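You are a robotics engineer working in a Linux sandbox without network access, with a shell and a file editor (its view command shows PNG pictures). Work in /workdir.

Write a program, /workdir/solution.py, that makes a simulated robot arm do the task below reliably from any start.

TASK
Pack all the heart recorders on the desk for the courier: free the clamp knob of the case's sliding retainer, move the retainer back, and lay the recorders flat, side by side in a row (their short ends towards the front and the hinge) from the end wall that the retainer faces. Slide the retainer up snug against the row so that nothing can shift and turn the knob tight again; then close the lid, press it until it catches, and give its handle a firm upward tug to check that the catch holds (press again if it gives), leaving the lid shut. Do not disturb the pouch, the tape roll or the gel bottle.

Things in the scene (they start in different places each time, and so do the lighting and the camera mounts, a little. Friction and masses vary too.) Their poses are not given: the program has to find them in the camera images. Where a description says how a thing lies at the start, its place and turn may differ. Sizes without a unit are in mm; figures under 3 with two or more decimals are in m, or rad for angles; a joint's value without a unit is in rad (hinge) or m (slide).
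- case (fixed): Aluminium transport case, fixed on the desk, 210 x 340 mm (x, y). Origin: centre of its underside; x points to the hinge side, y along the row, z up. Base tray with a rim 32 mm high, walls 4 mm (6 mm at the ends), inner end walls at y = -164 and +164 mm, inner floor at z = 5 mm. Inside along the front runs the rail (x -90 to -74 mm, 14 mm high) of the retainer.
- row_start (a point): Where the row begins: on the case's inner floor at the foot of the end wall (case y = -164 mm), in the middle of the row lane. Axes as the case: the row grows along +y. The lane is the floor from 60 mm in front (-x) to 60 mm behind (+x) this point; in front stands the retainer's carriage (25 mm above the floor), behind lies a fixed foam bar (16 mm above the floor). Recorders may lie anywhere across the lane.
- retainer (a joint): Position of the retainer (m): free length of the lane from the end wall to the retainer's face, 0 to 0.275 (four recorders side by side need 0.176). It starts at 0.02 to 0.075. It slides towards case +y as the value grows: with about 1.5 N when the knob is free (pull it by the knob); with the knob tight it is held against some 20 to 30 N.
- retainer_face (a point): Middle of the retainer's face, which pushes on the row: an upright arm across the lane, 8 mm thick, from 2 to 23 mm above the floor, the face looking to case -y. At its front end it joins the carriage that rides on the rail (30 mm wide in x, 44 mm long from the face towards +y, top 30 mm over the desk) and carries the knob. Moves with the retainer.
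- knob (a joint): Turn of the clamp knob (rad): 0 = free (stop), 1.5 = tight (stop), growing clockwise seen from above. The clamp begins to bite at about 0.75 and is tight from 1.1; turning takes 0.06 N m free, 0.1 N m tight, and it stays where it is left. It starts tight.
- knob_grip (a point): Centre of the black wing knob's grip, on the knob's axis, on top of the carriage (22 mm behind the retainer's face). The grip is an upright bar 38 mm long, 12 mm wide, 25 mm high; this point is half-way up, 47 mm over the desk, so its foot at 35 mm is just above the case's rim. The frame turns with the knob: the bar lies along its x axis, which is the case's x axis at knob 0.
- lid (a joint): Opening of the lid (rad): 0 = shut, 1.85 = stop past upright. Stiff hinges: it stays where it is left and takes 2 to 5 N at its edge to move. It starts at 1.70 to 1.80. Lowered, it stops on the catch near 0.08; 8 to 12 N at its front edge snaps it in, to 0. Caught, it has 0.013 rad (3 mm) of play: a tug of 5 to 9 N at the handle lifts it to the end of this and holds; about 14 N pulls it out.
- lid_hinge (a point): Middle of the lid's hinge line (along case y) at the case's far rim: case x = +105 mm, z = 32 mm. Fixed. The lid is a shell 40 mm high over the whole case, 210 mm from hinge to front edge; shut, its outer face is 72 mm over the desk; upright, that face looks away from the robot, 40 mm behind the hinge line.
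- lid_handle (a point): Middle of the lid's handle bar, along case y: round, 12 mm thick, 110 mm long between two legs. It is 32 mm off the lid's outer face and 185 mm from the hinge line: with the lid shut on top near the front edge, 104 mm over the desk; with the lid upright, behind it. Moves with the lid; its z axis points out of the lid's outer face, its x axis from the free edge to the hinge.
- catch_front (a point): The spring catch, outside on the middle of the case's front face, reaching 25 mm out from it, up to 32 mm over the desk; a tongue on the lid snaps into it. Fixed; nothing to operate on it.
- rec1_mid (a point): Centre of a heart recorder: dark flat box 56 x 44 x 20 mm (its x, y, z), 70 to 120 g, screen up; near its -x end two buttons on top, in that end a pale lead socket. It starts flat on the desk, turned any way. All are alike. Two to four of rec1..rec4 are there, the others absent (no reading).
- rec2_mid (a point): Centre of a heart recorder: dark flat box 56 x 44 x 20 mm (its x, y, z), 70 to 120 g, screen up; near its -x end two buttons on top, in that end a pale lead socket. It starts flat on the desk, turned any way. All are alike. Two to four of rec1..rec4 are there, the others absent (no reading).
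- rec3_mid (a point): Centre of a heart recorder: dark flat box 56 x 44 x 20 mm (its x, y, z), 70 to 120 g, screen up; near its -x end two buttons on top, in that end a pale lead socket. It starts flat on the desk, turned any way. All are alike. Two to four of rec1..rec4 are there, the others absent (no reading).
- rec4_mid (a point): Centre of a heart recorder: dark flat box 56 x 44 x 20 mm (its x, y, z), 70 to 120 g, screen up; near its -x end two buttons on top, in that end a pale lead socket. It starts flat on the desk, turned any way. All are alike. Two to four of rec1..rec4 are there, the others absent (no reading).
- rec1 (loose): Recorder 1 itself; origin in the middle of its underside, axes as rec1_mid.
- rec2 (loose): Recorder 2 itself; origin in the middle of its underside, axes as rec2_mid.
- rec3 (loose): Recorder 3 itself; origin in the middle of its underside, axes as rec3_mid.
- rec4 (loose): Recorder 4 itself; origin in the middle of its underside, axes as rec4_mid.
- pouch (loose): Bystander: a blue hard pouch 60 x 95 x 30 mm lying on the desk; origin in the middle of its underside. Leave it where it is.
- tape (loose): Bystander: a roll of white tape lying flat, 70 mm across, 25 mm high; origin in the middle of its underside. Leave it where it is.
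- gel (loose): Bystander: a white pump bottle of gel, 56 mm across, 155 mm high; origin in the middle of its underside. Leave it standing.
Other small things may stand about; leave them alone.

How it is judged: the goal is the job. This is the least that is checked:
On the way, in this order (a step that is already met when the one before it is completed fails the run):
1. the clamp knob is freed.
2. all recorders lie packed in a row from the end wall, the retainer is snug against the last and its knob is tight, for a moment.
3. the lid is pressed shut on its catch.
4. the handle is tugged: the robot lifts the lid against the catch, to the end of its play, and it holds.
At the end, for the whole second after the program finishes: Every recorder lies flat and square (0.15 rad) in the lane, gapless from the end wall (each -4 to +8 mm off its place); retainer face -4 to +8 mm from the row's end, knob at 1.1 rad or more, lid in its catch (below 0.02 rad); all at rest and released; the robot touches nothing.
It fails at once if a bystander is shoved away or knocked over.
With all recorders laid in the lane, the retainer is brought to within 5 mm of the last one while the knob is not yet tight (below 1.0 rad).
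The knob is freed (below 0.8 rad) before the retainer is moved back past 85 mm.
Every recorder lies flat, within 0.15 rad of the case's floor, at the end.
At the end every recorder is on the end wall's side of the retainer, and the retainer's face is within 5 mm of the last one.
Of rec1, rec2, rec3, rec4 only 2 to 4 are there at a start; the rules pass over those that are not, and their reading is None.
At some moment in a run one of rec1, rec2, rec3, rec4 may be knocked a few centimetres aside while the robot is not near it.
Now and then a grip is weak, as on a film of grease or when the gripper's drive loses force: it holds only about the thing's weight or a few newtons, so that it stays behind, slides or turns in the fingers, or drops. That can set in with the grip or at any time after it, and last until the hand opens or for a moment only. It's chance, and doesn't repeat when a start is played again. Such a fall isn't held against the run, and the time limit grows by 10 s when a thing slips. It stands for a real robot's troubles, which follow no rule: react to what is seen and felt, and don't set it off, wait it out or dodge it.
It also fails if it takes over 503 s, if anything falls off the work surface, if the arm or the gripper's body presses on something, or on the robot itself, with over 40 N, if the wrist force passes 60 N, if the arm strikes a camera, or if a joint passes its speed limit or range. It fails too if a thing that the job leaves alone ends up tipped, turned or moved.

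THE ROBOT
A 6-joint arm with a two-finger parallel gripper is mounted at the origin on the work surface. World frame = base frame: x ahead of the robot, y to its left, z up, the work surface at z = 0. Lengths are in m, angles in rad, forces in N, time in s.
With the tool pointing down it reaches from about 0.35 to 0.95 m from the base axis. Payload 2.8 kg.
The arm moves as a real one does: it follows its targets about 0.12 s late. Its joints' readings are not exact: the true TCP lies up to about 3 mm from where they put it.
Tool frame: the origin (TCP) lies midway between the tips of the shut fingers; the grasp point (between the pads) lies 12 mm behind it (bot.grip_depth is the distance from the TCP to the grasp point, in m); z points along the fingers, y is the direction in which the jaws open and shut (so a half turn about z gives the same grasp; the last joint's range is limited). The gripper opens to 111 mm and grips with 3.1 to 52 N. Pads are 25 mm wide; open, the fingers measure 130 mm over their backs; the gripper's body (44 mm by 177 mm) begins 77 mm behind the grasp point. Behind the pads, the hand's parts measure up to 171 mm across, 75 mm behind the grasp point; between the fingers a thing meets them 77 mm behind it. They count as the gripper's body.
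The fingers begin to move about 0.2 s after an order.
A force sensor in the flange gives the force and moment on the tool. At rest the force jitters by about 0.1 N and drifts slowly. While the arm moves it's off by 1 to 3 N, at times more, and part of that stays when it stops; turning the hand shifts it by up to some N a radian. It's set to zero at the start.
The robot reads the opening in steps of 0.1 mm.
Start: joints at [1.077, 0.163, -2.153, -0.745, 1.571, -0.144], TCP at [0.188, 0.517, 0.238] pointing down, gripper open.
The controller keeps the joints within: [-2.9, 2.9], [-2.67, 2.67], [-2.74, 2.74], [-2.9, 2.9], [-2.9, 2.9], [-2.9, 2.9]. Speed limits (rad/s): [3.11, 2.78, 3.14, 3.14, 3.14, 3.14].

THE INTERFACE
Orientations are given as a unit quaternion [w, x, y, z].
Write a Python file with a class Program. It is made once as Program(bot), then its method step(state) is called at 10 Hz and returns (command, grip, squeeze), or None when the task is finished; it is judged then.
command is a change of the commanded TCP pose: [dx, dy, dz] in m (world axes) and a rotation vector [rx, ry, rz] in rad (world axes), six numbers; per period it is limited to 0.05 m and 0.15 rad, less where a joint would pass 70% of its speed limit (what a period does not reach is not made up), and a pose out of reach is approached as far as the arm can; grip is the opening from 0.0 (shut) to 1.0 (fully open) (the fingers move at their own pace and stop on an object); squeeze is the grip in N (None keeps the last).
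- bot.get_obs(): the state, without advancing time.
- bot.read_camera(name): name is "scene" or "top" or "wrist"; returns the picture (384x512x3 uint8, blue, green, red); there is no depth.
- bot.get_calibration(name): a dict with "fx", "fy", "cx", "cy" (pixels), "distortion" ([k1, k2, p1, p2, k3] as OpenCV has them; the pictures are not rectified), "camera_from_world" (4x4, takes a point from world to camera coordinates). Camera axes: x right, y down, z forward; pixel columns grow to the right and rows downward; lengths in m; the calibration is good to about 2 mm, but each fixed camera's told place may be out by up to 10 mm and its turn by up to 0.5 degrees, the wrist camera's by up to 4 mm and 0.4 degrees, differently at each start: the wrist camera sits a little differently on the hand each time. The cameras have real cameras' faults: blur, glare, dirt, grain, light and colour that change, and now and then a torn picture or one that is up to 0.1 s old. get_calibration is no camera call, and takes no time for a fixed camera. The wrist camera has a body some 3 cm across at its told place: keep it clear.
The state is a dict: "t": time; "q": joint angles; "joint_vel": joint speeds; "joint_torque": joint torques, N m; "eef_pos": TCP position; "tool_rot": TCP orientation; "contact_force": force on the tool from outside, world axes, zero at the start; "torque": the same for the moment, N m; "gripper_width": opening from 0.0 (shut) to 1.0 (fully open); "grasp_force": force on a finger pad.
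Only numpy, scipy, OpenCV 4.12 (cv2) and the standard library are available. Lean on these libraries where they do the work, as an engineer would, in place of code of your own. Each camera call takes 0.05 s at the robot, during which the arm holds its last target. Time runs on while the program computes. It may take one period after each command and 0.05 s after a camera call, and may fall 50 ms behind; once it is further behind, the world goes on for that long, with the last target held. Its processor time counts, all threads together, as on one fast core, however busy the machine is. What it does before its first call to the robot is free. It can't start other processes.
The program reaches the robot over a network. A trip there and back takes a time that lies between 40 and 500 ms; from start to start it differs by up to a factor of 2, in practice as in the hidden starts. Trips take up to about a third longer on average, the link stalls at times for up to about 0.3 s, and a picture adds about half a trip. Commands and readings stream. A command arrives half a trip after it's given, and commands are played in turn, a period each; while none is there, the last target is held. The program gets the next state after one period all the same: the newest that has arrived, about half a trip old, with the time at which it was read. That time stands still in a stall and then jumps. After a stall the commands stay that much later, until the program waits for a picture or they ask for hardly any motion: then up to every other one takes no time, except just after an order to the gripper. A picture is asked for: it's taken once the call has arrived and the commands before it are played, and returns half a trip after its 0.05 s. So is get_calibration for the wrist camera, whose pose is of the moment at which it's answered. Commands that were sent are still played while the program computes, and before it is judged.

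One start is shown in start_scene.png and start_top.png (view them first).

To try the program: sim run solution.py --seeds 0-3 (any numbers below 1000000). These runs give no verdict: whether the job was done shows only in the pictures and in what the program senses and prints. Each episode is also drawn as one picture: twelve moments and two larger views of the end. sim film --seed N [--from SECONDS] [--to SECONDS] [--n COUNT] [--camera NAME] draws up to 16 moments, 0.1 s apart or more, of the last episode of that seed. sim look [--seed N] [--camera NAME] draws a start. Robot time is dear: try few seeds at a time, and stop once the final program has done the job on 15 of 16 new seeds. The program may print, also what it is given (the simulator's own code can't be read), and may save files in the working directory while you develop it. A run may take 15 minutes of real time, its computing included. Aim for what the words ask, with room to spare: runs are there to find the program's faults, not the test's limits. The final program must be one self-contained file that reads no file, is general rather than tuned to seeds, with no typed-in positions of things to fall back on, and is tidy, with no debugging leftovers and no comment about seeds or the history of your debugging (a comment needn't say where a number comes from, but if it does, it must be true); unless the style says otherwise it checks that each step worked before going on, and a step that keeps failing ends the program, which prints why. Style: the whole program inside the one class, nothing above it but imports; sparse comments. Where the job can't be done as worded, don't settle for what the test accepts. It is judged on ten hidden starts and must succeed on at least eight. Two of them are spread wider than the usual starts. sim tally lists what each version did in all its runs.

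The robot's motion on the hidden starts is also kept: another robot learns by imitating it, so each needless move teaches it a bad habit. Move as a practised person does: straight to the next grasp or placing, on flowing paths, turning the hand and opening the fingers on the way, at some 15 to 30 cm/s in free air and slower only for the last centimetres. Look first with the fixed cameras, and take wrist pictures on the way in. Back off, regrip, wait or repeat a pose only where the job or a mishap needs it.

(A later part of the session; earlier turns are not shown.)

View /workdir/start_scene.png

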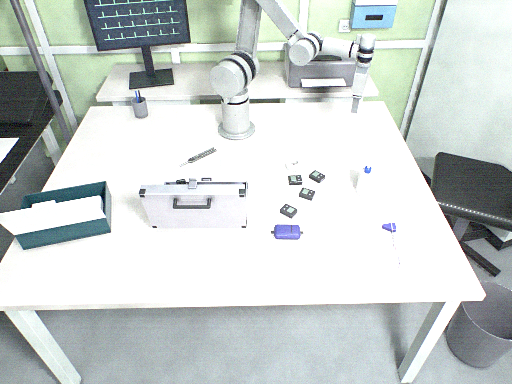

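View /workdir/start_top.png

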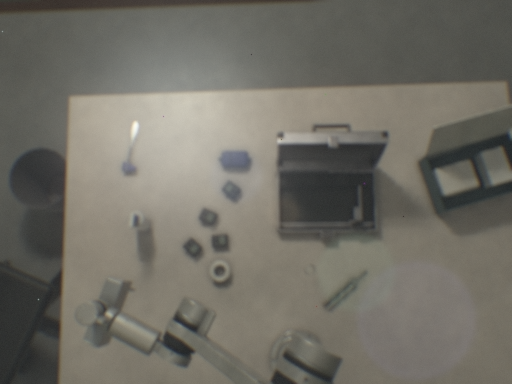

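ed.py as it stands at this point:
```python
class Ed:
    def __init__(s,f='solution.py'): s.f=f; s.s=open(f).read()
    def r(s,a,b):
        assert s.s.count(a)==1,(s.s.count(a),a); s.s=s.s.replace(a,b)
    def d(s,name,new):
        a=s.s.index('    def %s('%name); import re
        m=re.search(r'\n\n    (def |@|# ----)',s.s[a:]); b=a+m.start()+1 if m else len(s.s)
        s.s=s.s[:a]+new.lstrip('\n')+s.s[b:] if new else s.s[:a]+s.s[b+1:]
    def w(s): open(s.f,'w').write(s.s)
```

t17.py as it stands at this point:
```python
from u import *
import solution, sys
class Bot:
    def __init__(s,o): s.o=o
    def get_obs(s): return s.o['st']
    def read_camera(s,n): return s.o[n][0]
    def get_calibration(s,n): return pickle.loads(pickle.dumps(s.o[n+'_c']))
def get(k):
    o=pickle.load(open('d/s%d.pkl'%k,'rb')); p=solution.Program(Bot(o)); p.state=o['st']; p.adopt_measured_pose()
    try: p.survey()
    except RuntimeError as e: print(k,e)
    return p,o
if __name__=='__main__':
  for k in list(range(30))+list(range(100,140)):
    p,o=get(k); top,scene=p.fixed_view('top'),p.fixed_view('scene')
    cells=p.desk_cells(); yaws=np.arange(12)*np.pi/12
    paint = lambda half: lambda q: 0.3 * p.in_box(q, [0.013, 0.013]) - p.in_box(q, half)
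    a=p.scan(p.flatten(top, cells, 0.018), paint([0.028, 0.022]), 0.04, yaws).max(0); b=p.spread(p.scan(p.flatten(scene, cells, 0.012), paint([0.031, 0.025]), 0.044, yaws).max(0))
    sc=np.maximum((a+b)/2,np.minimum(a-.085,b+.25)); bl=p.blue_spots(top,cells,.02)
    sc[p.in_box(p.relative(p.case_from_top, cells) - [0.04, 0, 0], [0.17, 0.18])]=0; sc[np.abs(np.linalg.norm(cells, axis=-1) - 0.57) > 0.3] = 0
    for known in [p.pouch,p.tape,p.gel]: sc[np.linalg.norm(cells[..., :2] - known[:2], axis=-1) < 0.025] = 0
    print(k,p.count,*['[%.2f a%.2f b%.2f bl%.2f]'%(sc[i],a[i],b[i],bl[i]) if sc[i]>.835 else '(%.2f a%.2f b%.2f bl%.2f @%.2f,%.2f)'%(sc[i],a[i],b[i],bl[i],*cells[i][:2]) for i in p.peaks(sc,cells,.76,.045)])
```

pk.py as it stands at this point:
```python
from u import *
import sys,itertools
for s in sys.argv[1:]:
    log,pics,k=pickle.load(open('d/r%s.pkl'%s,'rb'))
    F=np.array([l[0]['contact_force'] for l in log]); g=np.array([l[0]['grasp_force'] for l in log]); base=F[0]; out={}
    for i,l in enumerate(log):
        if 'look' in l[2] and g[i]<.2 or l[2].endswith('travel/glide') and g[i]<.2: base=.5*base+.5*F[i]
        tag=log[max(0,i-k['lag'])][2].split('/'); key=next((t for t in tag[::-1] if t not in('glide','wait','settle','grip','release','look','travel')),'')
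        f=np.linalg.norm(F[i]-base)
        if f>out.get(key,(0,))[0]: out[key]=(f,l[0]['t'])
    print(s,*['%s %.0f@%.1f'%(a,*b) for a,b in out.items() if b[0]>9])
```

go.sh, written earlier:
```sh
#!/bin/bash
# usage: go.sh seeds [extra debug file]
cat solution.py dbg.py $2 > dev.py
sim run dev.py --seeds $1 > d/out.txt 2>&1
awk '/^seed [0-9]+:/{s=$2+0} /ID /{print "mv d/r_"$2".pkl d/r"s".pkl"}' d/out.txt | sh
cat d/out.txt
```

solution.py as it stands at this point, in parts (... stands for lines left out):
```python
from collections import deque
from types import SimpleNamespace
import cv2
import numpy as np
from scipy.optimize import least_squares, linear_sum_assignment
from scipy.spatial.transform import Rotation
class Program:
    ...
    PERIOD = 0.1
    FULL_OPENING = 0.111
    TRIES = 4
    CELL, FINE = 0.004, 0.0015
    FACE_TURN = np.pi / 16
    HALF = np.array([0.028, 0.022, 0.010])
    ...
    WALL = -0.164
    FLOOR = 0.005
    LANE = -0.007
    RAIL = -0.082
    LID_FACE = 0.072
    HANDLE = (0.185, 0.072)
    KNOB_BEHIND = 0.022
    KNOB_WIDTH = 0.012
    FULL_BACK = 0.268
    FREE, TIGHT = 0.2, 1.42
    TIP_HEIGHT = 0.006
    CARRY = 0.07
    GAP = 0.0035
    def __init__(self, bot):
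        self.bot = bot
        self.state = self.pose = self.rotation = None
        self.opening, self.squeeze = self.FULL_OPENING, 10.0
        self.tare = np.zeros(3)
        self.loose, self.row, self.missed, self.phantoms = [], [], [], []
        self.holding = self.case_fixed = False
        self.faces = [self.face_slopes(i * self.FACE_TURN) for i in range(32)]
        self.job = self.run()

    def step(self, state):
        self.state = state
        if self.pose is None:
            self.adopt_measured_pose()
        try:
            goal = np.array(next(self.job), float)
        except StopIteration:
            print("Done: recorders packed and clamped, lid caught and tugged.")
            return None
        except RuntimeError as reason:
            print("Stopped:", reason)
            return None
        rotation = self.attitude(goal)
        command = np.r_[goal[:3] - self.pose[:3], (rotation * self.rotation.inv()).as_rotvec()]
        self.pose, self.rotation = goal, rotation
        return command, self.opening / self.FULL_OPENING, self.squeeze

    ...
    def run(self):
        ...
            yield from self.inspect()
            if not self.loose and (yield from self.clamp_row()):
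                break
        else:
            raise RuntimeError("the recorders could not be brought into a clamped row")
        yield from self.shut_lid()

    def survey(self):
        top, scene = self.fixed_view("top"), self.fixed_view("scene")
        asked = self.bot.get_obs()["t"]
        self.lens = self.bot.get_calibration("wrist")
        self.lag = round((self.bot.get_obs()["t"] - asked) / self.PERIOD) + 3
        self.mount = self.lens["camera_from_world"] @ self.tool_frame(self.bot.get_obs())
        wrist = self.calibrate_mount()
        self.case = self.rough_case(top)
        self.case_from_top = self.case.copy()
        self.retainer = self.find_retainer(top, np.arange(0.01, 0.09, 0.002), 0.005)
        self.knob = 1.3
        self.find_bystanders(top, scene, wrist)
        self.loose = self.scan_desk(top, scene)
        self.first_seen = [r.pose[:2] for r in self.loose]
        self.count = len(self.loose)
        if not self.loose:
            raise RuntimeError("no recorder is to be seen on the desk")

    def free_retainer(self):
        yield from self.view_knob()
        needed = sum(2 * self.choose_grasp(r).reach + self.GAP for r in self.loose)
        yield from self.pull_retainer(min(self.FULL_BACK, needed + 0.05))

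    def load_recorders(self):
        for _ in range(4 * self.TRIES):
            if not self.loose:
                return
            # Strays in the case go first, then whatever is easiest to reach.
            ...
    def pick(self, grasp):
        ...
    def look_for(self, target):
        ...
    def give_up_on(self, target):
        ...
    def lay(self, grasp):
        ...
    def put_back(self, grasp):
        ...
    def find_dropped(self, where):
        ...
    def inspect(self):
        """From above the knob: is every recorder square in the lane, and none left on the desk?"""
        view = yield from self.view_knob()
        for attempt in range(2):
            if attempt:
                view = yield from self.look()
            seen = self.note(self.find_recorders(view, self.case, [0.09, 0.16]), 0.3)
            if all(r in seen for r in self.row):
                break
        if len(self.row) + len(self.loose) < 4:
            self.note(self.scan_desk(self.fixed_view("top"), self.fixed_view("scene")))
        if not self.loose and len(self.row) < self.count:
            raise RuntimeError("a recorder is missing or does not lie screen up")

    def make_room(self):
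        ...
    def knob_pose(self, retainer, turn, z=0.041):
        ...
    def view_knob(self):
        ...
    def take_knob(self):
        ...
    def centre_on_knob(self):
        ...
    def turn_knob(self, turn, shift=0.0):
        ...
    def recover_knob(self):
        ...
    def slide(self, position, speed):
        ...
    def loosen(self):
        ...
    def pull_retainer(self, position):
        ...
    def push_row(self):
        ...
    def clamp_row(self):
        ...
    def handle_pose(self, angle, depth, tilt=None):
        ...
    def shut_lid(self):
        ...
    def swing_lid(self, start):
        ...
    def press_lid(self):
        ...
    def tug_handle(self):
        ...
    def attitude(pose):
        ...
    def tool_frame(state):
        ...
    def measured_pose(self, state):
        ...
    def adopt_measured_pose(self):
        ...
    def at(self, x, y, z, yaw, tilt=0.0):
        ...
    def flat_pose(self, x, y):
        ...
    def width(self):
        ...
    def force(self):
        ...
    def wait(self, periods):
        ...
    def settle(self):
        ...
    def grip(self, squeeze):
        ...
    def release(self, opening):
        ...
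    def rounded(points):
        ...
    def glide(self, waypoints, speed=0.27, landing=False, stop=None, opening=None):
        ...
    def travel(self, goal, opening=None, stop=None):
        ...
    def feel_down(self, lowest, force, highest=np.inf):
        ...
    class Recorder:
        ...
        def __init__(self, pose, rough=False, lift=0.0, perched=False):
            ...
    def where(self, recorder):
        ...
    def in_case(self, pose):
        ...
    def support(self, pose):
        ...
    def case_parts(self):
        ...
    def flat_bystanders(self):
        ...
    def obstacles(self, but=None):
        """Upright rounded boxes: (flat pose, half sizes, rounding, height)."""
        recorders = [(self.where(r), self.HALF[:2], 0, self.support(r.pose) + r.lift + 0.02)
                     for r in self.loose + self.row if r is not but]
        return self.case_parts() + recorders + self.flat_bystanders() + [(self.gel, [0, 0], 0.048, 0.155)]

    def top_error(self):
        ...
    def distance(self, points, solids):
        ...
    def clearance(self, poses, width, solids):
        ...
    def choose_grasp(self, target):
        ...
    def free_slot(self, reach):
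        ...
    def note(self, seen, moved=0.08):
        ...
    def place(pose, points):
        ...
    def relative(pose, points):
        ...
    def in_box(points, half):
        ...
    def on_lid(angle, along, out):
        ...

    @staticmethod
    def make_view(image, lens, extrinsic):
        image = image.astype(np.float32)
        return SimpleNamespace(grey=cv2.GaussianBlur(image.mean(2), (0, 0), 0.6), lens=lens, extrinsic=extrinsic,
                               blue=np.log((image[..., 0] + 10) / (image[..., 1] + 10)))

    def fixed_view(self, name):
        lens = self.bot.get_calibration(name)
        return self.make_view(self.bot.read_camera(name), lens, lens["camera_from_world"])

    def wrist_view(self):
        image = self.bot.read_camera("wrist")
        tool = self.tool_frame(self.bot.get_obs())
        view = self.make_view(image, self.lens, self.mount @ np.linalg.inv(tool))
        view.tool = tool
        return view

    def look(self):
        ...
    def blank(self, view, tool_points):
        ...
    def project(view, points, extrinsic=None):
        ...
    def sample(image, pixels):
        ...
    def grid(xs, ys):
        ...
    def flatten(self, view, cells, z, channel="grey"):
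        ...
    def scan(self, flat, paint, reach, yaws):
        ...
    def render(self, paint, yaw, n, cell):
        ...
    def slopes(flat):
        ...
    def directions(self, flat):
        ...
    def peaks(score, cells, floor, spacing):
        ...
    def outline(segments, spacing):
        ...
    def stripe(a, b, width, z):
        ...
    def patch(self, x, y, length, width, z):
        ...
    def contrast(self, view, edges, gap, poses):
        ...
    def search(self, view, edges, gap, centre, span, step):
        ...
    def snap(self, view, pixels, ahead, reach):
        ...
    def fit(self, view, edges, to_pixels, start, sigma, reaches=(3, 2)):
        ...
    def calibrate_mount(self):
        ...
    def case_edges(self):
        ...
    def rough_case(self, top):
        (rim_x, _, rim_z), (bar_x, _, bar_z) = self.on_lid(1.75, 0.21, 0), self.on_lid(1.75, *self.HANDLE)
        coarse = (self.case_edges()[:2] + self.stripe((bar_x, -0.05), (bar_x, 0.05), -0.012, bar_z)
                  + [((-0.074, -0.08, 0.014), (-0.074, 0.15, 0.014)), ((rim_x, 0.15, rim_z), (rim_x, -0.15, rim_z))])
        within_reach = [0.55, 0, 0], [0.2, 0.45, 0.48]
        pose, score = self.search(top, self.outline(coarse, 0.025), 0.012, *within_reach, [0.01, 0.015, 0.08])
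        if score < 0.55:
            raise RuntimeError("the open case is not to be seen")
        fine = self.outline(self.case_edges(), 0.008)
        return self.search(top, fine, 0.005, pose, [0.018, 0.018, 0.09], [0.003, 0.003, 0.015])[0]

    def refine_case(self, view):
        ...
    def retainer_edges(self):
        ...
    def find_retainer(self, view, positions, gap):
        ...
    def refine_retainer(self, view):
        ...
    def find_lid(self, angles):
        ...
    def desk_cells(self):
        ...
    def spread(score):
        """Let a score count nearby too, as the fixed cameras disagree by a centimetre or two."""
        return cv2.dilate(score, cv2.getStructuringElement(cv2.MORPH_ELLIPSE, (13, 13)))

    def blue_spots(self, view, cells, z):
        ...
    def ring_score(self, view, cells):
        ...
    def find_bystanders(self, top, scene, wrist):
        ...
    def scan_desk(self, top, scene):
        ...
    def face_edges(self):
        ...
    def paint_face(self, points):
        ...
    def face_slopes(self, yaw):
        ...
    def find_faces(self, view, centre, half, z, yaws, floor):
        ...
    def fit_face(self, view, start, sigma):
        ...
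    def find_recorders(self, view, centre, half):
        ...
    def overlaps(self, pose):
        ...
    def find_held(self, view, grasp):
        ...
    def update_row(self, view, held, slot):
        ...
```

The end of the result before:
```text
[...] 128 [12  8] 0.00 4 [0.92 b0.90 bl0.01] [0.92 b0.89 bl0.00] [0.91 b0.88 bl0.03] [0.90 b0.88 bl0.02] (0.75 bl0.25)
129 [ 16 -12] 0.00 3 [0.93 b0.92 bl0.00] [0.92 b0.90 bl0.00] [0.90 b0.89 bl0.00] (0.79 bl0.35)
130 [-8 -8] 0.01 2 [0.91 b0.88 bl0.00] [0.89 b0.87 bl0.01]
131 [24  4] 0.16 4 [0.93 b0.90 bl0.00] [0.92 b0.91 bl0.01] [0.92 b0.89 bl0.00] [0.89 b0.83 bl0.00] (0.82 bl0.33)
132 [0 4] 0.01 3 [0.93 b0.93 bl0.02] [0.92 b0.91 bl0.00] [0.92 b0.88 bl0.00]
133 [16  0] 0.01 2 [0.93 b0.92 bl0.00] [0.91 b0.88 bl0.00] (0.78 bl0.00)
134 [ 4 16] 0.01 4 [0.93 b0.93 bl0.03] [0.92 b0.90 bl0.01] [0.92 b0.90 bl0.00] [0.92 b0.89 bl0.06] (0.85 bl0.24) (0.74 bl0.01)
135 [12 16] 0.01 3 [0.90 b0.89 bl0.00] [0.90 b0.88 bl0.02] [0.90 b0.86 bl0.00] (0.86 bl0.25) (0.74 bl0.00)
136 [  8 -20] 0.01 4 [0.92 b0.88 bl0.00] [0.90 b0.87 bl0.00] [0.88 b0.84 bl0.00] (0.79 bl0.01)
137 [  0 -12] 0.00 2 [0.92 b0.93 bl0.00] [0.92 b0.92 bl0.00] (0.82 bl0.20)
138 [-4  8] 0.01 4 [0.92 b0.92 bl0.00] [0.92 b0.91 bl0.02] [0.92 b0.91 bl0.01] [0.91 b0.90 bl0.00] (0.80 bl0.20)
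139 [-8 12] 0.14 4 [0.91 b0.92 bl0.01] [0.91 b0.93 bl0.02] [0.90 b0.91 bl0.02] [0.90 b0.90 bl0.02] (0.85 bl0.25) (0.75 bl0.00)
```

```bash
cd /workdir && cp solution.py d/sol_v13.py && python3 - <<'E'
from ed import Ed
e=Ed()
e.d('survey','''
    def survey(self):
        asked = self.bot.get_obs()["t"]
        self.lens = self.bot.get_calibration("wrist")
        self.lag = round((self.bot.get_obs()["t"] - asked) / self.PERIOD) + 3
        self.mount = self.lens["camera_from_world"] @ self.tool_frame(self.bot.get_obs())
        wrist = self.calibrate_mount()
        for _ in range(self.TRIES):
            top, scene = self.fixed_view("top"), self.fixed_view("scene")
            self.case = self.case_from_top = self.rough_case(top)
            if self.case is None:
                continue
            self.retainer = self.find_retainer(top, np.arange(0.01, 0.09, 0.002), 0.005)
            self.align_scene(top, scene)
            self.find_bystanders(top, scene, wrist)
            self.loose = self.scan_desk(top, scene)
            if len(self.loose) >= 2:
                break
        if not self.loose:
            raise RuntimeError("the fixed cameras do not show the open case and the recorders")
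        self.first_seen = [r.pose[:2] for r in self.loose]
        self.count = len(self.loose)
''')
e.r('''            raise RuntimeError("the open case is not to be seen")
''','''            return None
''')
e.r('''            self.case = self.case_from_top = self.rough_case(top)
            if self.case is None:
                continue
''','''            case = self.rough_case(top)
            if case is None:
                continue
            self.case = self.case_from_top = case
''')
e.r('''        self.tare = np.zeros(3)
''','''        self.knob = 1.3
        self.tare, self.scene_fix = np.zeros(3), np.eye(4)
''')
e.d('fixed_view','''
    def fixed_view(self, name):
        lens = self.bot.get_calibration(name)
        fix = self.scene_fix if name == "scene" else np.eye(4)
        return self.make_view(self.bot.read_camera(name), lens, lens["camera_from_world"] @ fix)
''')
e.d('scan_desk','''
    def dark_boxes(self, top, scene, cells, yaws):
        """How like a recorder each cell of the free desk looks: from above for each yaw, and from aslant."""
        paint = lambda half: lambda p: 0.3 * self.in_box(p, [0.013, 0.013]) - self.in_box(p, half)
        above = self.scan(self.flatten(top, cells, 0.018), paint([0.028, 0.022]), 0.04, yaws)
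        aslant = self.scan(self.flatten(scene, cells, 0.012), paint([0.031, 0.025]), 0.044, yaws)
        above[:, self.in_box(self.relative(self.case_from_top, cells) - [0.04, 0, 0], [0.17, 0.18])] = 0
        above[:, np.abs(np.linalg.norm(cells, axis=-1) - 0.57) > 0.3] = 0
        return above, aslant.max(0)

    def align_scene(self, top, scene):
        """The scene camera's slant makes it misplace things by centimetres; shift it to agree with the top one."""
        reach = 20
        above, aslant = self.dark_boxes(top, scene, self.desk_cells(), np.arange(6) * np.pi / 6)
        above, aslant = (np.maximum(score - 0.65, 0) ** 2 for score in (above.max(0), aslant))
        agreement = cv2.matchTemplate(np.pad(aslant, reach), above, cv2.TM_CCORR)
        shift = np.eye(4)
        shift[:2, 3] = (np.array(np.unravel_index(agreement.argmax(), agreement.shape)) - reach) * self.CELL
        self.scene_fix, scene.extrinsic = self.scene_fix @ shift, scene.extrinsic @ shift

    def scan_desk(self, top, scene):
        """Dark, recorder-sized things that both fixed cameras see on the desk, or the top one very clearly."""
        cells, yaws = self.desk_cells(), np.arange(12) * np.pi / 12
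        above, aslant = self.dark_boxes(top, scene, cells, yaws)
        first, second = above.max(0), self.spread(aslant)
        score = np.maximum((first + second) / 2, np.minimum(first - 0.065, second + 0.35))
        score[self.blue_spots(top, cells, 0.02) > 0.13] = 0
        for known in [self.pouch, self.tape, self.gel, *self.phantoms]:
            score[np.linalg.norm(cells[..., :2] - known[:2], axis=-1) < 0.025] = 0
        return [self.Recorder([*cells[index][:2], yaws[above[:, *index].argmax()]], rough=True)
                for index in self.peaks(score, cells, 0.825, 0.045)][:4]
''')
e.r('''"""Let a score count nearby too, as the fixed cameras disagree by a centimetre or two."""''','''"""Let a score count nearby too, as the cameras never quite agree."""''')
e.r('''        return self.case_parts() + recorders + self.flat_bystanders() + [(self.gel, [0, 0], 0.048, 0.155)]
''','''        bottle = (self.gel + self.top_error(), [0, 0], 0.048, 0.155)
        return self.case_parts() + recorders + self.flat_bystanders() + [bottle]
''')
e.w()
E
cat > t19.py <<'E'
from t17 import *
import importlib.util,time
sp=importlib.util.spec_from_file_location('old','d/sol_v13.py'); old=importlib.util.module_from_spec(sp); sp.loader.exec_module(old)
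I=[]
for k in list(range(30))+list(range(100,140)):
    t=time.process_time(); p,o=get(k); t=time.process_time()-t
    q=old.Program(Bot(o))
    try: q.survey()
    except RuntimeError: pass
    top,scene=p.fixed_view('top'),p.fixed_view('scene'); S=[]
    def pk(score,cells,floor,sp):
        S.extend(score[i] for i in solution.Program.peaks(score,cells,.7,sp)); return []
    p.peaks=pk; p.scan_desk(top,scene)
    print(k,q.count,p.count,'true>=%.2f false<=%.2f'%(S[p.count-1],(S+[0])[p.count]),'gel',((p.gel-q.gel)[:2]*1e3).round(),'tape',((p.tape-q.tape)[:2]*1e3).round(),'pouch',((p.pouch-q.pouch)[:2]*1e3).round(),'%.2fs'%t)
    if k>=100:
        a=o['top'][0].copy()
        for P,c,r in [(r.pose[:2].tolist()+[.02],(0,255,0),12) for r in p.loose]+[([*p.gel[:2],.118],(0,0,255),9),([*p.tape[:2],.025],(255,0,0),14),([*p.pouch[:2],.03],(0,255,255),18)]:
            cv2.circle(a,tuple(p.project(top,np.array(P)).round().astype(int).tolist()),r,c,1)
        a=a[100:330,50:300].copy(); cv2.putText(a,str(k),(5,20),0,.6,(0,255,255),2); I.append(a)
cv2.imwrite('d/a.png',np.vstack([np.hstack(I[i:i+8]) for i in range(0,40,8)]))
E
python3 t19.py; awk 'length>120' solution.py
```

View /workdir/d/a.png

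```text
0 3 3 true>=0.88 false<=0.76 gel [20. -8.] tape [ 0. -4.] pouch [0. 0.] 1.08s
1 3 3 true>=0.89 false<=0.72 gel [-28.  16.] tape [0. 4.] pouch [-4.  4.] 0.94s
2 2 2 true>=0.92 false<=0.76 gel [ 4. -8.] tape [0. 0.] pouch [0. 0.] 1.02s
3 2 2 true>=0.91 false<=0.77 gel [-12.  -8.] tape [0. 0.] pouch [0. 0.] 0.98s
4 3 3 true>=0.90 false<=0.70 gel [4. 0.] tape [0. 0.] pouch [0. 0.] 0.96s
5 3 3 true>=0.91 false<=0.79 gel [0. 4.] tape [0. 0.] pouch [0. 0.] 0.94s
6 2 2 true>=0.90 false<=0.74 gel [-12.  -4.] tape [0. 0.] pouch [0. 0.] 0.95s
7 4 4 true>=0.89 false<=0.78 gel [  4. -12.] tape [0. 0.] pouch [0. 0.] 1.09s
8 3 3 true>=0.89 false<=0.74 gel [-20.   0.] tape [0. 0.] pouch [0. 0.] 1.04s
9 3 3 true>=0.90 false<=0.80 gel [ 8. -4.] tape [0. 0.] pouch [0. 0.] 1.03s
10 3 3 true>=0.88 false<=0.79 gel [-16.  -8.] tape [0. 0.] pouch [0. 0.] 1.01s
11 4 4 true>=0.90 false<=0.74 gel [-12.   8.] tape [0. 0.] pouch [0. 0.] 0.91s
12 3 3 true>=0.91 false<=0.75 gel [-16.   8.] tape [0. 0.] pouch [0. 0.] 0.92s
13 3 3 true>=0.93 false<=0.81 gel [4. 4.] tape [0. 0.] pouch [0. 0.] 0.99s
14 2 2 true>=0.94 false<=0.78 gel [-8.  4.] tape [0. 0.] pouch [0. 0.] 0.92s
15 3 3 true>=0.91 false<=0.77 gel [-12.   4.] tape [0. 0.] pouch [0. 0.] 0.98s
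16 2 2 true>=0.91 false<=0.73 gel [-16. -20.] tape [0. 0.] pouch [0. 0.] 0.97s
17 3 3 true>=0.90 false<=0.74 gel [-28.  12.] tape [0. 0.] pouch [-4.  0.] 1.12s
18 2 2 true>=0.89 false<=0.74 gel [-20.  -4.] tape [0. 0.] pouch [ 0. -4.] 1.04s
19 2 2 true>=0.91 false<=0.77 gel [16.  8.] tape [4. 0.] pouch [0. 0.] 0.97s
20 3 3 true>=0.90 false<=0.74 gel [-16.  -8.] tape [0. 0.] pouch [0. 0.] 1.02s
21 4 4 true>=0.92 false<=0.74 gel [ 8. 12.] tape [0. 0.] pouch [0. 0.] 1.02s
22 4 4 true>=0.90 false<=0.76 gel [  4. -12.] tape [0. 0.] pouch [0. 0.] 1.05s
23 2 2 true>=0.92 false<=0.73 gel [ -4. -12.] tape [0. 0.] pouch [0. 0.] 1.04s
24 4 4 true>=0.91 false<=0.78 gel [-20.  12.] tape [0. 0.] pouch [0. 0.] 0.96s
25 4 4 true>=0.90 false<=0.79 gel [-24.  -4.] tape [0. 0.] pouch [-4.  0.] 1.10s
26 4 4 true>=0.89 false<=0.70 gel [-20.  -4.] tape [0. 0.] pouch [-4.  0.] 1.03s
27 2 2 true>=0.92 false<=0.78 gel [-16. -12.] tape [0. 0.] pouch [0. 0.] 1.07s
28 3 3 true>=0.90 false<=0.75 gel [-12.   0.] tape [0. 0.] pouch [0. 0.] 1.07s
29 2 2 true>=0.93 false<=0.76 gel [-28.   4.] tape [0. 0.] pouch [-4.  0.] 1.02s
100 4 4 true>=0.87 false<=0.75 gel [ -8. -20.] tape [0. 0.] pouch [0. 0.] 1.02s
101 3 3 true>=0.91 false<=0.75 gel [-8.  0.] tape [0. 0.] pouch [0. 0.] 1.05s
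102 2 2 true>=0.93 false<=0.75 gel [12. 12.] tape [0. 0.] pouch [0. 0.] 1.00s
103 2 2 true>=0.87 false<=0.77 gel [-8. 20.] tape [0. 0.] pouch [-4.  8.] 1.09s
104 4 4 true>=0.92 false<=0.79 gel [-24.   4.] tape [0. 0.] pouch [-4.  4.] 1.00s
105 4 4 true>=0.92 false<=0.75 gel [20. 16.] tape [44. 20.] pouch [0. 0.] 1.06s
106 2 2 true>=0.87 false<=0.77 gel [ 4. -4.] tape [0. 0.] pouch [0. 0.] 0.95s
107 3 3 true>=0.91 false<=0.72 gel [-16. -12.] tape [0. 0.] pouch [0. 0.] 0.99s
108 2 2 true>=0.93 false<=0.78 gel [  4. -12.] tape [0. 0.] pouch [0. 0.] 1.06s
109 4 4 true>=0.90 false<=0.75 gel [-16. -28.] tape [ 0. -4.] pouch [-4. -8.] 1.05s
110 0 3 true>=0.88 false<=0.80 gel [-36.  -8.] tape [-4.  4.] pouch [-12.   0.] 1.04s
111 3 3 true>=0.91 false<=0.72 gel [ -4. -16.] tape [0. 0.] pouch [0. 0.] 1.14s
112 3 3 true>=0.89 false<=0.72 gel [-16.  20.] tape [0. 0.] pouch [0. 4.] 1.12s
113 3 3 true>=0.88 false<=0.00 gel [8. 8.] tape [0. 0.] pouch [0. 0.] 1.05s
114 4 4 true>=0.91 false<=0.78 gel [ -4. -24.] tape [0. 0.] pouch [ 0. -4.] 1.05s
115 3 3 true>=0.92 false<=0.73 gel [-8.  8.] tape [0. 0.] pouch [0. 0.] 1.01s
116 4 4 true>=0.92 false<=0.81 gel [-16.   8.] tape [0. 0.] pouch [0. 0.] 0.95s
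117 4 4 true>=0.90 false<=0.74 gel [0. 8.] tape [0. 0.] pouch [0. 0.] 1.05s
118 2 2 true>=0.87 false<=0.75 gel [-4.  8.] tape [0. 0.] pouch [0. 0.] 1.05s
119 4 4 true>=0.91 false<=0.77 gel [12. 16.] tape [0. 0.] pouch [0. 0.] 1.15s
120 3 3 true>=0.91 false<=0.73 gel [-12.  -8.] tape [0. 0.] pouch [0. 0.] 1.08s
121 4 4 true>=0.87 false<=0.72 gel [-16. -24.] tape [-4.  0.] pouch [ 0. -4.] 1.01s
122 4 4 true>=0.91 false<=0.73 gel [-28.  -8.] tape [-4.  0.] pouch [-8. -4.] 0.98s
123 2 2 true>=0.93 false<=0.76 gel [8. 4.] tape [0. 0.] pouch [0. 0.] 0.95s
124 3 3 true>=0.92 false<=0.78 gel [  8. -12.] tape [4. 0.] pouch [0. 0.] 0.99s
125 4 4 true>=0.90 false<=0.80 gel [-20.   8.] tape [0. 0.] pouch [0. 0.] 0.91s
126 4 4 true>=0.93 false<=0.75 gel [ -8. -20.] tape [0. 0.] pouch [0. 0.] 0.95s
127 4 4 true>=0.91 false<=0.00 gel [16.  8.] tape [4. 0.] pouch [0. 0.] 0.96s
128 4 4 true>=0.90 false<=0.00 gel [-12.  -8.] tape [0. 0.] pouch [0. 0.] 0.98s
129 3 3 true>=0.90 false<=0.00 gel [-16.  12.] tape [0. 0.] pouch [0. 0.] 0.99s
130 2 2 true>=0.89 false<=0.75 gel [8. 8.] tape [0. 0.] pouch [0. 0.] 0.97s
131 4 4 true>=0.89 false<=0.72 gel [-20.  -4.] tape [0. 0.] pouch [-4.  0.] 0.99s
132 3 3 true>=0.92 false<=0.74 gel [ 0. -4.] tape [0. 0.] pouch [0. 0.] 1.06s
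133 2 2 true>=0.91 false<=0.78 gel [-16.   0.] tape [0. 0.] pouch [0. 0.] 0.94s
134 4 4 true>=0.92 false<=0.76 gel [ -4. -16.] tape [0. 0.] pouch [0. 0.] 0.99s
135 3 3 true>=0.90 false<=0.82 gel [-12. -16.] tape [0. 0.] pouch [0. 0.] 1.04s
136 4 4 true>=0.86 false<=0.00 gel [-4. 20.] tape [0. 0.] pouch [0. 0.] 1.04s
137 2 2 true>=0.92 false<=0.77 gel [ 0. 12.] tape [0. 0.] pouch [0. 0.] 1.03s
138 4 4 true>=0.91 false<=0.77 gel [ 4. -8.] tape [0. 0.] pouch [0. 0.] 1.01s
139 4 4 true>=0.90 false<=0.77 gel [  8. -12.] tape [0. 0.] pouch [0. 0.] 1.03s
```

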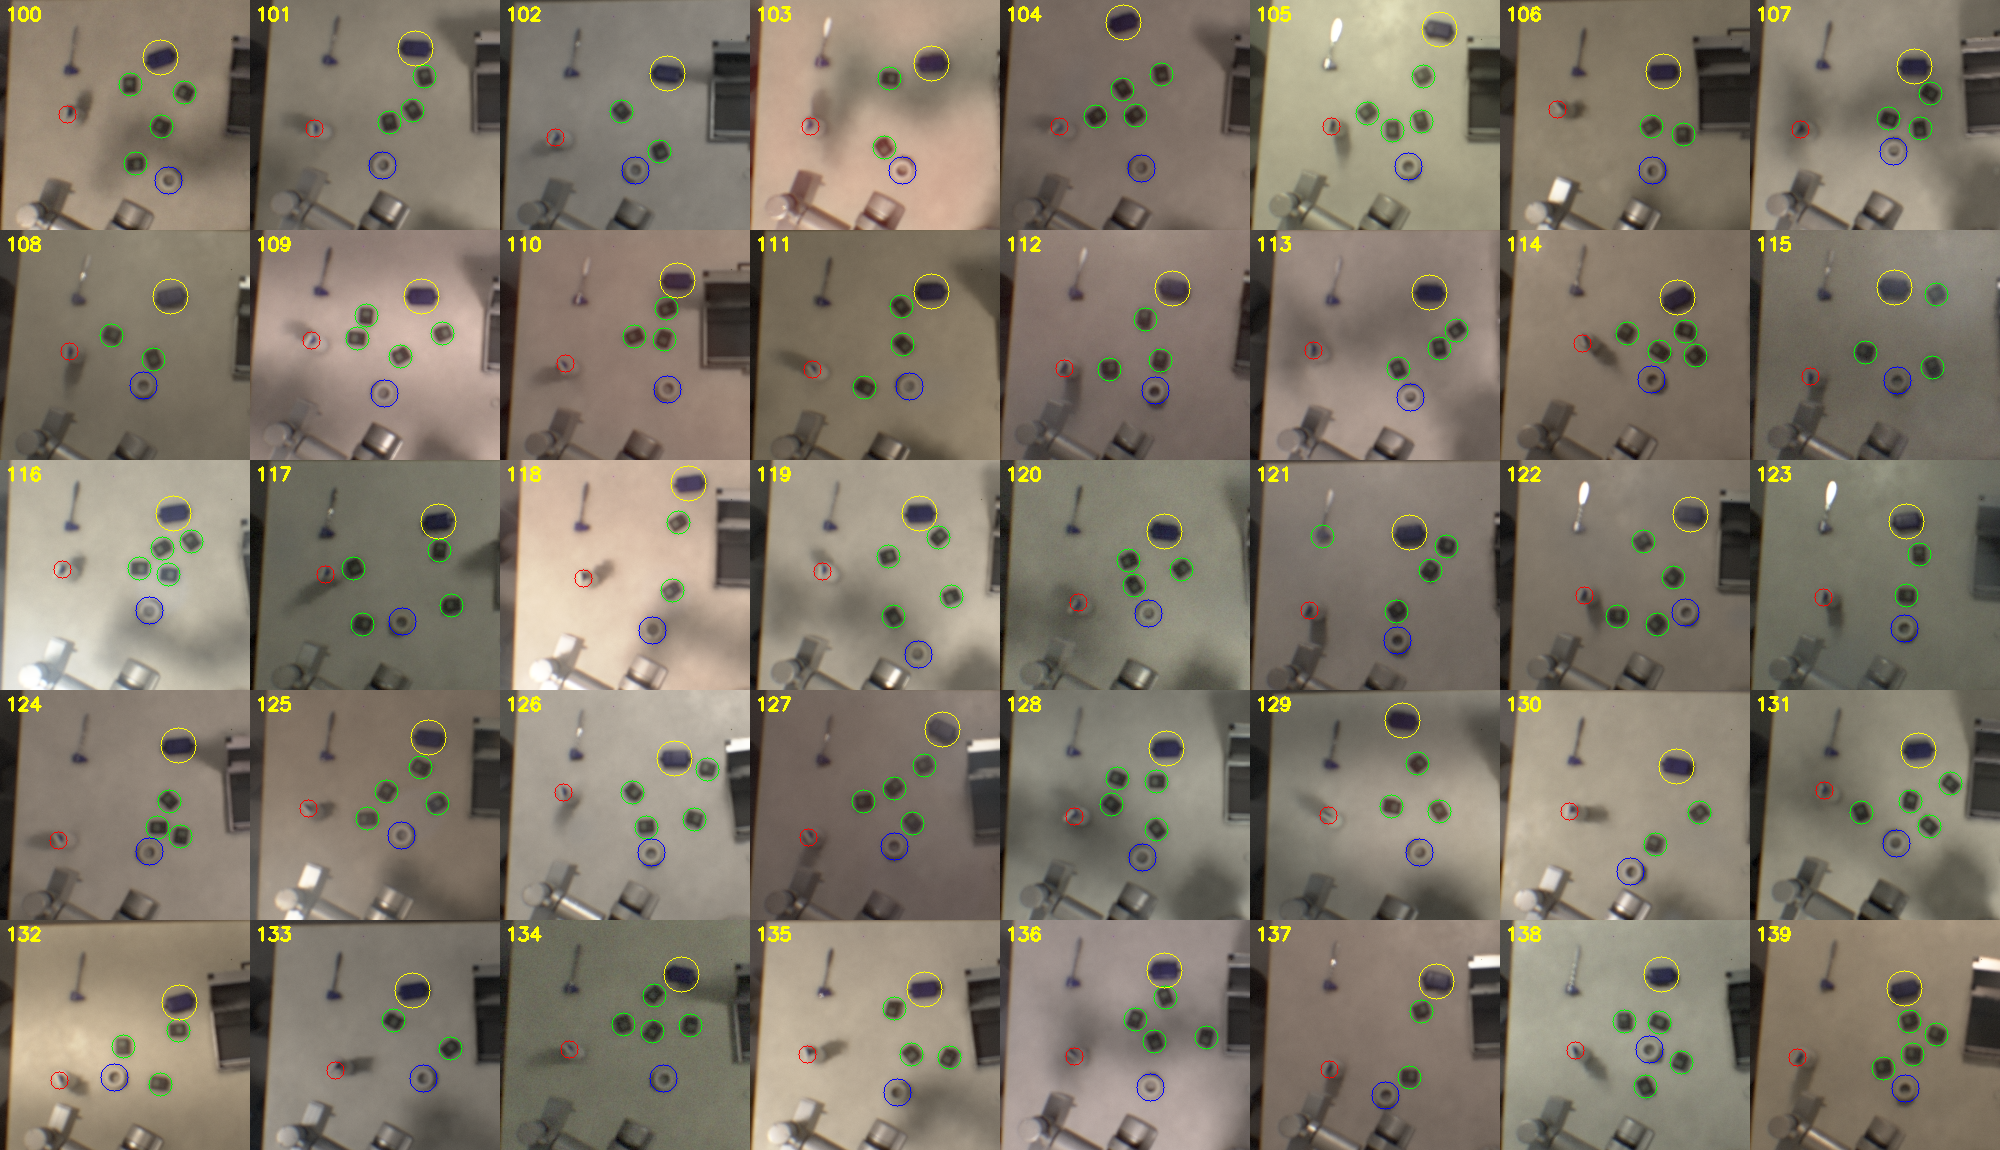

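```bash
cd /workdir && python3 - <<'E'
from ed import Ed
e=Ed()
e.r("score[self.blue_spots(top, cells, 0.02) > 0.13] = 0","score[cv2.dilate(self.blue_spots(top, cells, 0.02), np.ones((3, 3))) > 0.12] = 0")
e.w()
E
python3 t19.py | awk '{split($4,a,"=");split($5,b,"="); if($2!=$3||a[2]<0.88||b[2]>0.795)print $1,$2,$3,$4,$5}'; for s in 110 117 122 136; do echo -n "$s,"; done; ./go.sh 110,117,122,136 | grep -v -e ' case T' -e ' ret T'; python3 pk.py 110 117 122 136; python3 vf.py 110 117 122 136; sim tally | tail -2
```

```text
9 3 3 true>=0.90 false<=0.80
13 3 3 true>=0.93 false<=0.81
100 4 4 true>=0.87 false<=0.75
103 2 2 true>=0.87 false<=0.77
106 2 2 true>=0.87 false<=0.77
110 0 3 true>=0.88 false<=0.74
116 4 4 true>=0.92 false<=0.81
118 2 2 true>=0.87 false<=0.75
121 4 3 true>=0.91 false<=0.81
125 4 4 true>=0.90 false<=0.80
136 4 4 true>=0.86 false<=0.00
110,117,122,136,seed 110: ran (110.07 s, 1.65 s of it while the program computed)
  peaks (forces smoothed over 0.04 s; joint_speed as a share of its limit): {'wrist_N': 40.75, 'joint_speed': 0.58}
  printed:
    ID 13723
    2.9 lag 5 case [ 0.516 -0.042  0.015] ret 0.032 gel [0.408 0.58 ] n 3
    15.5 slid to 0.1914 aim 0.1925 w 0.0120 [-4.0317 -6.6192  7.7907]
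    19.2 recs D[0.0044 0.3133 2.8067] 0.98 0.99
    24.6 held [ 0.0026 -0.0005 -0.0032] [0.0221 0.0281 0.01  ]  clr 0.025 0.99 0.99
    24.6 recs 
    30.3 recs D[0.11   0.3013 1.9259] 0.97 0.98
    36.4 held [-0.0021 -0.0001 -0.0032] [0.0221 0.0281 0.01  ]  clr 0.031 0.99 0.99
    36.5 recs C[-0.007  -0.1377  3.1351] 0.98 0.98
    42.1 recs D[0.0112 0.4153 8.2503] 0.97 0.97
    48.1 held [-0.0002 -0.0001 -0.0032] [0.0221 0.0281 0.0101]  clr 0.099 0.99 0.99
    48.2 recs C[-0.0065 -0.091   0.0004] C[-0.0067 -0.1386  3.1175] 0.98 0.98 0.79 0.78 0.57
    52.7 recs C[-0.0152 -0.0443  0.0032] C[-0.0157 -0.0919 -0.0003] 0.98 0.98 0.96 0.96 0.62 0.66 0.55
    53.9 recs C[-0.0077 -0.0439  0.0046] C[-0.0081 -0.0914 -0.0042] 0.98 0.98 0.96 0.96 0.53 0.66 0.64 0.55 0.56
    59.4 slid to 0.1327 aim 0.1240 w 0.0131 [-9.1864 20.2927  4.3458]
    3 recorders clamped, the retainer at 133 mm.
    66.2 lid 1.7496838689948975
    The catch was not felt to hold; pressing again.
    76.2 lid 0.16552556517125977
    The catch was not felt to hold; pressing again.
    84.6 lid 0.1333402632989244
    The catch was not felt to hold; pressing again.
    92.1 lid 0.1329092123244566
    The catch was not felt to hold; pressing again.
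    101.1 lid 0.13340316817161357
    The catch was not felt to hold; pressing again.
    108.4 lid 0.13368637705078013
    Stopped: the lid cannot be brought to hold in its catch
seed 117: ran (89.06 s, 1.51 s of it while the program computed)
  peaks (forces smoothed over 0.04 s; joint_speed as a share of its limit): {'wrist_N': 34.18, 'joint_speed': 0.48}
  printed:
    ID 13721
    2.8 lag 7 case [ 0.506 -0.195 -0.005] ret 0.048 gel [0.5   0.552] n 4
    14.9 slid to 0.2362 aim 0.2400 w 0.0120 [-12.1991  -6.7128  -2.7028]
    17.9 recs D[-0.1125  0.3256  7.9534] 0.99 0.99
    23.8 held [-0.0008 -0.0001 -0.0032] [0.0221 0.0281 0.01  ]  clr 0.068 0.96 0.96
    23.9 recs 0.20
    29.4 recs D[0.081  0.3787 6.2142] 0.99 0.99
    34.9 held [ 0.0011 -0.0001 -0.0032] [0.0221 0.0281 0.0101]  clr 0.022 0.97 0.97
    35.0 recs C[-0.0068 -0.139   0.0021] 0.99 0.99
    41.1 recs D[-0.1871  0.6308  4.5368] 0.99 0.99
    47.6 held [ 0.0006 -0.0003 -0.0032] [0.0222 0.0281 0.01  ]  clr 0.044 0.97 0.98
    47.7 recs C[-0.0067 -0.0926  0.0001] C[-0.0066 -0.1393  0.0043] 0.99 0.99 0.98 0.99
    53.6 recs D[0.0102 0.676  3.6024] 0.98 0.99
    59.7 held [ 0.0007 -0.0003 -0.0032] [0.0222 0.0281 0.01  ]  clr 0.011 0.96 0.96
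    59.8 recs C[-0.006  -0.0389  3.1685] C[-0.0042 -0.0832  0.0326] 0.99 0.99 0.99 0.99
    64.2 recs C[-0.0073 -0.1403  0.0123] C[-0.0065 -0.0401  3.1593] C[-0.007   0.007   3.1355] C[-0.005  -0.0843  0.0358] 0.99 0.99 0.99 0.99 0.99 0.99 0.99 0.99 0.62 0.66 0.65 0.58
    68.9 slid to 0.1748 aim 0.1680 w 0.0120 [-3.665  18.0683 13.0081]
    4 recorders clamped, the retainer at 175 mm.
    74.8 lid 1.7722700127483582
    The catch held a tug of 9.5 N.
    Done: recorders packed and clamped, lid caught and tugged.
seed 122: ran (91.26 s, 1.62 s of it while the program computed)
  peaks (forces smoothed over 0.04 s; joint_speed as a share of its limit): {'wrist_N': 37.65, 'joint_speed': 0.54}
  printed:
    ID 13722
    2.8 lag 5 case [ 0.514 -0.099 -0.08 ] ret 0.064 gel [0.4   0.512] n 4
    14.8 slid to 0.2681 aim 0.2680 w 0.0120 [-0.4132 -2.081  11.3113]
    18.3 recs D[-0.0727  0.3256  8.7658] 0.94 0.94
    24.0 held [-0.0008 -0.0001 -0.0031] [0.0222 0.0282 0.01  ]  clr 0.068 0.93 0.93
    24.1 recs 
    30.1 recs D[-0.241   0.3725  2.3991] 0.98 0.98
    36.6 held [-0.0011  0.0001 -0.0031] [0.0222 0.0281 0.0101]  clr 0.029 0.96 0.96
    36.7 recs C[-0.0079 -0.1399  3.1288] 0.94 0.94
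    42.5 recs D[0.0511 0.4423 5.3146] 0.96 0.96
    48.7 held [-0.0015  0.0001 -0.0032] [0.0221 0.0281 0.01  ]  clr 0.063 0.89 0.90
    48.8 recs C[-0.0058 -0.1319  3.1392] C[-0.0062 -0.0877  0.0025] 0.97 0.97 0.96 0.96
    54.3 recs D[-0.2195  0.5136  4.726 ] 0.94 0.95
    60.5 held [ 0.0008  0.0001 -0.0032] [0.0281 0.0221 0.0101] ACROSS clr 0.017 0.95 0.95
    60.6 recs C[-0.0095 -0.042   3.1292] C[-0.0098 -0.0871  0.0202] 0.98 0.98 0.98 0.98
    64.7 recs C[-0.0046  0.0224 -0.0033] C[-0.0059 -0.0421  3.132 ] C[-0.0062 -0.0876  0.02  ] C[-0.0055 -0.1318  3.1595] 0.99 0.99 0.98 0.98 0.98 0.98 0.96 0.96 0.66 0.65
    69.8 slid to 0.1738 aim 0.1680 w 0.0137 [-3.5807 20.1213 -1.9544]
    4 recorders clamped, the retainer at 174 mm.
    76.7 lid 1.7754199428379167
    The catch held a tug of 9.8 N.
    Done: recorders packed and clamped, lid caught and tugged.
seed 136: ran (84.34 s, 1.52 s of it while the program computed)
  peaks (forces smoothed over 0.04 s; joint_speed as a share of its limit): {'wrist_N': 46.47, 'joint_speed': 0.53}
  printed:
    ID 13719
    2.6 lag 5 case [ 0.521 -0.123 -0.045] ret 0.068 gel [0.408 0.544] n 4
    14.1 slid to 0.2399 aim 0.2400 w 0.0120 [-13.8306  -0.0377   9.6337]
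    17.5 recs D[-0.0484  0.2358  2.9429] 0.99 0.99
    22.8 held [-0.0001 -0.0003 -0.0033] [0.0222 0.0281 0.0101]  clr 0.044 0.98 0.98
    22.9 recs 
    28.3 recs D[0.0911 0.3854 0.3954] 0.98 0.99 0.62
    33.7 held [ 0.0013 -0.     -0.0032] [0.0221 0.0281 0.01  ]  clr 0.017 0.97 0.98
    33.8 recs C[-0.0069 -0.1391  3.1427] 0.98 0.98
    38.9 recs D[-0.0675  0.4143  3.5489] 0.97 0.98
    44.5 held [ 0.0002 -0.0002 -0.0032] [0.0222 0.0282 0.01  ]  clr 0.026 0.97 0.98
    44.6 recs C[-0.0069 -0.0926 -0.0023] C[-0.0067 -0.139   3.1369] 0.99 0.99 0.99 0.99
    49.9 recs D[0.0087 0.4872 5.9467] 0.98 0.98
    55.3 held [ 0.001  -0.0001 -0.0032] [0.022  0.028  0.0101]  clr 0.069 0.98 0.98
    55.4 recs C[-0.0065 -0.0455  3.1404] C[-0.0014 -0.0967 -0.055 ] 0.98 0.98 0.99 0.99
    59.9 recs C[-0.0063 -0.0465  3.1368] C[-0.0061 -0.0003  0.0015] C[-0.0013 -0.0979 -0.0507] C[-0.0054 -0.1419  3.0802] 0.99 0.99 0.99 0.99 0.99 0.99 0.99 0.99 0.71 0.72 0.66 0.69 0.65
    64.4 slid to 0.1755 aim 0.1680 w 0.0122 [-5.4587 20.4843 12.2248]
    4 recorders clamped, the retainer at 176 mm.
    70.0 lid 1.789686228789134
    The catch held a tug of 9.7 N.
    Done: recorders packed and clamped, lid caught and tugged.
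seed 110 drawn, picture: /workdir/pics/film_115_110.png
seed 117 drawn, picture: /workdir/pics/film_115_117.png
seed 122 drawn, picture: /workdir/pics/film_115_122.png
seed 136 drawn, picture: /workdir/pics/film_115_136.png
4 run
110 take_knob 23@10.1 centre_on_knob 26@62.1 turn_knob 27@61.2 slide 23@59.8 pull_retainer 11@16.1 lay 10@48.3 clamp_row 17@63.1 shut_lid 18@99.9 swing_lid 17@78.3 press_lid 21@71.1 feel_down 21@71.3 tug_handle 26@73.7
117 turn_knob 24@71.2 slide 22@68.8 lay 11@24.4 swing_lid 23@78.9 feel_down 33@82.3 tug_handle 19@86.6
122 take_knob 23@9.8 turn_knob 23@70.8 slide 21@70.2 pull_retainer 11@15.2 centre_on_knob 21@72.6 clamp_row 15@73.6 shut_lid 18@88.5 swing_lid 17@81.0 feel_down 29@84.0 tug_handle 38@84.3
136 take_knob 15@62.5 turn_knob 25@65.0 slide 25@64.5 pull_retainer 16@14.6 clamp_row 21@66.8 shut_lid 18@81.7 swing_lid 22@74.1 press_lid 10@74.3 feel_down 42@77.5 tug_handle 47@77.5
110 n 3 gap seen -0.8 mm tug peak -6.4 N, >6N for 0.0 s, reseat -6.7
117 n 4 gap seen 0.1 mm tug peak 10.3 N, >6N for 1.1 s, reseat -1.3
122 n 4 gap seen 0.5 mm tug peak 11.2 N, >6N for 1.0 s, reseat -0.9
136 n 4 gap seen -0.4 mm tug peak 11.8 N, >6N for 1.1 s, reseat -0.0
version 16, dev.py: 4 runs, on seeds 110,117,122,136; peak wrist force 46 N, highest fall 0 mm, largest shift of a thing to be left alone 0 mm
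The program as it stands hasn't run.
```

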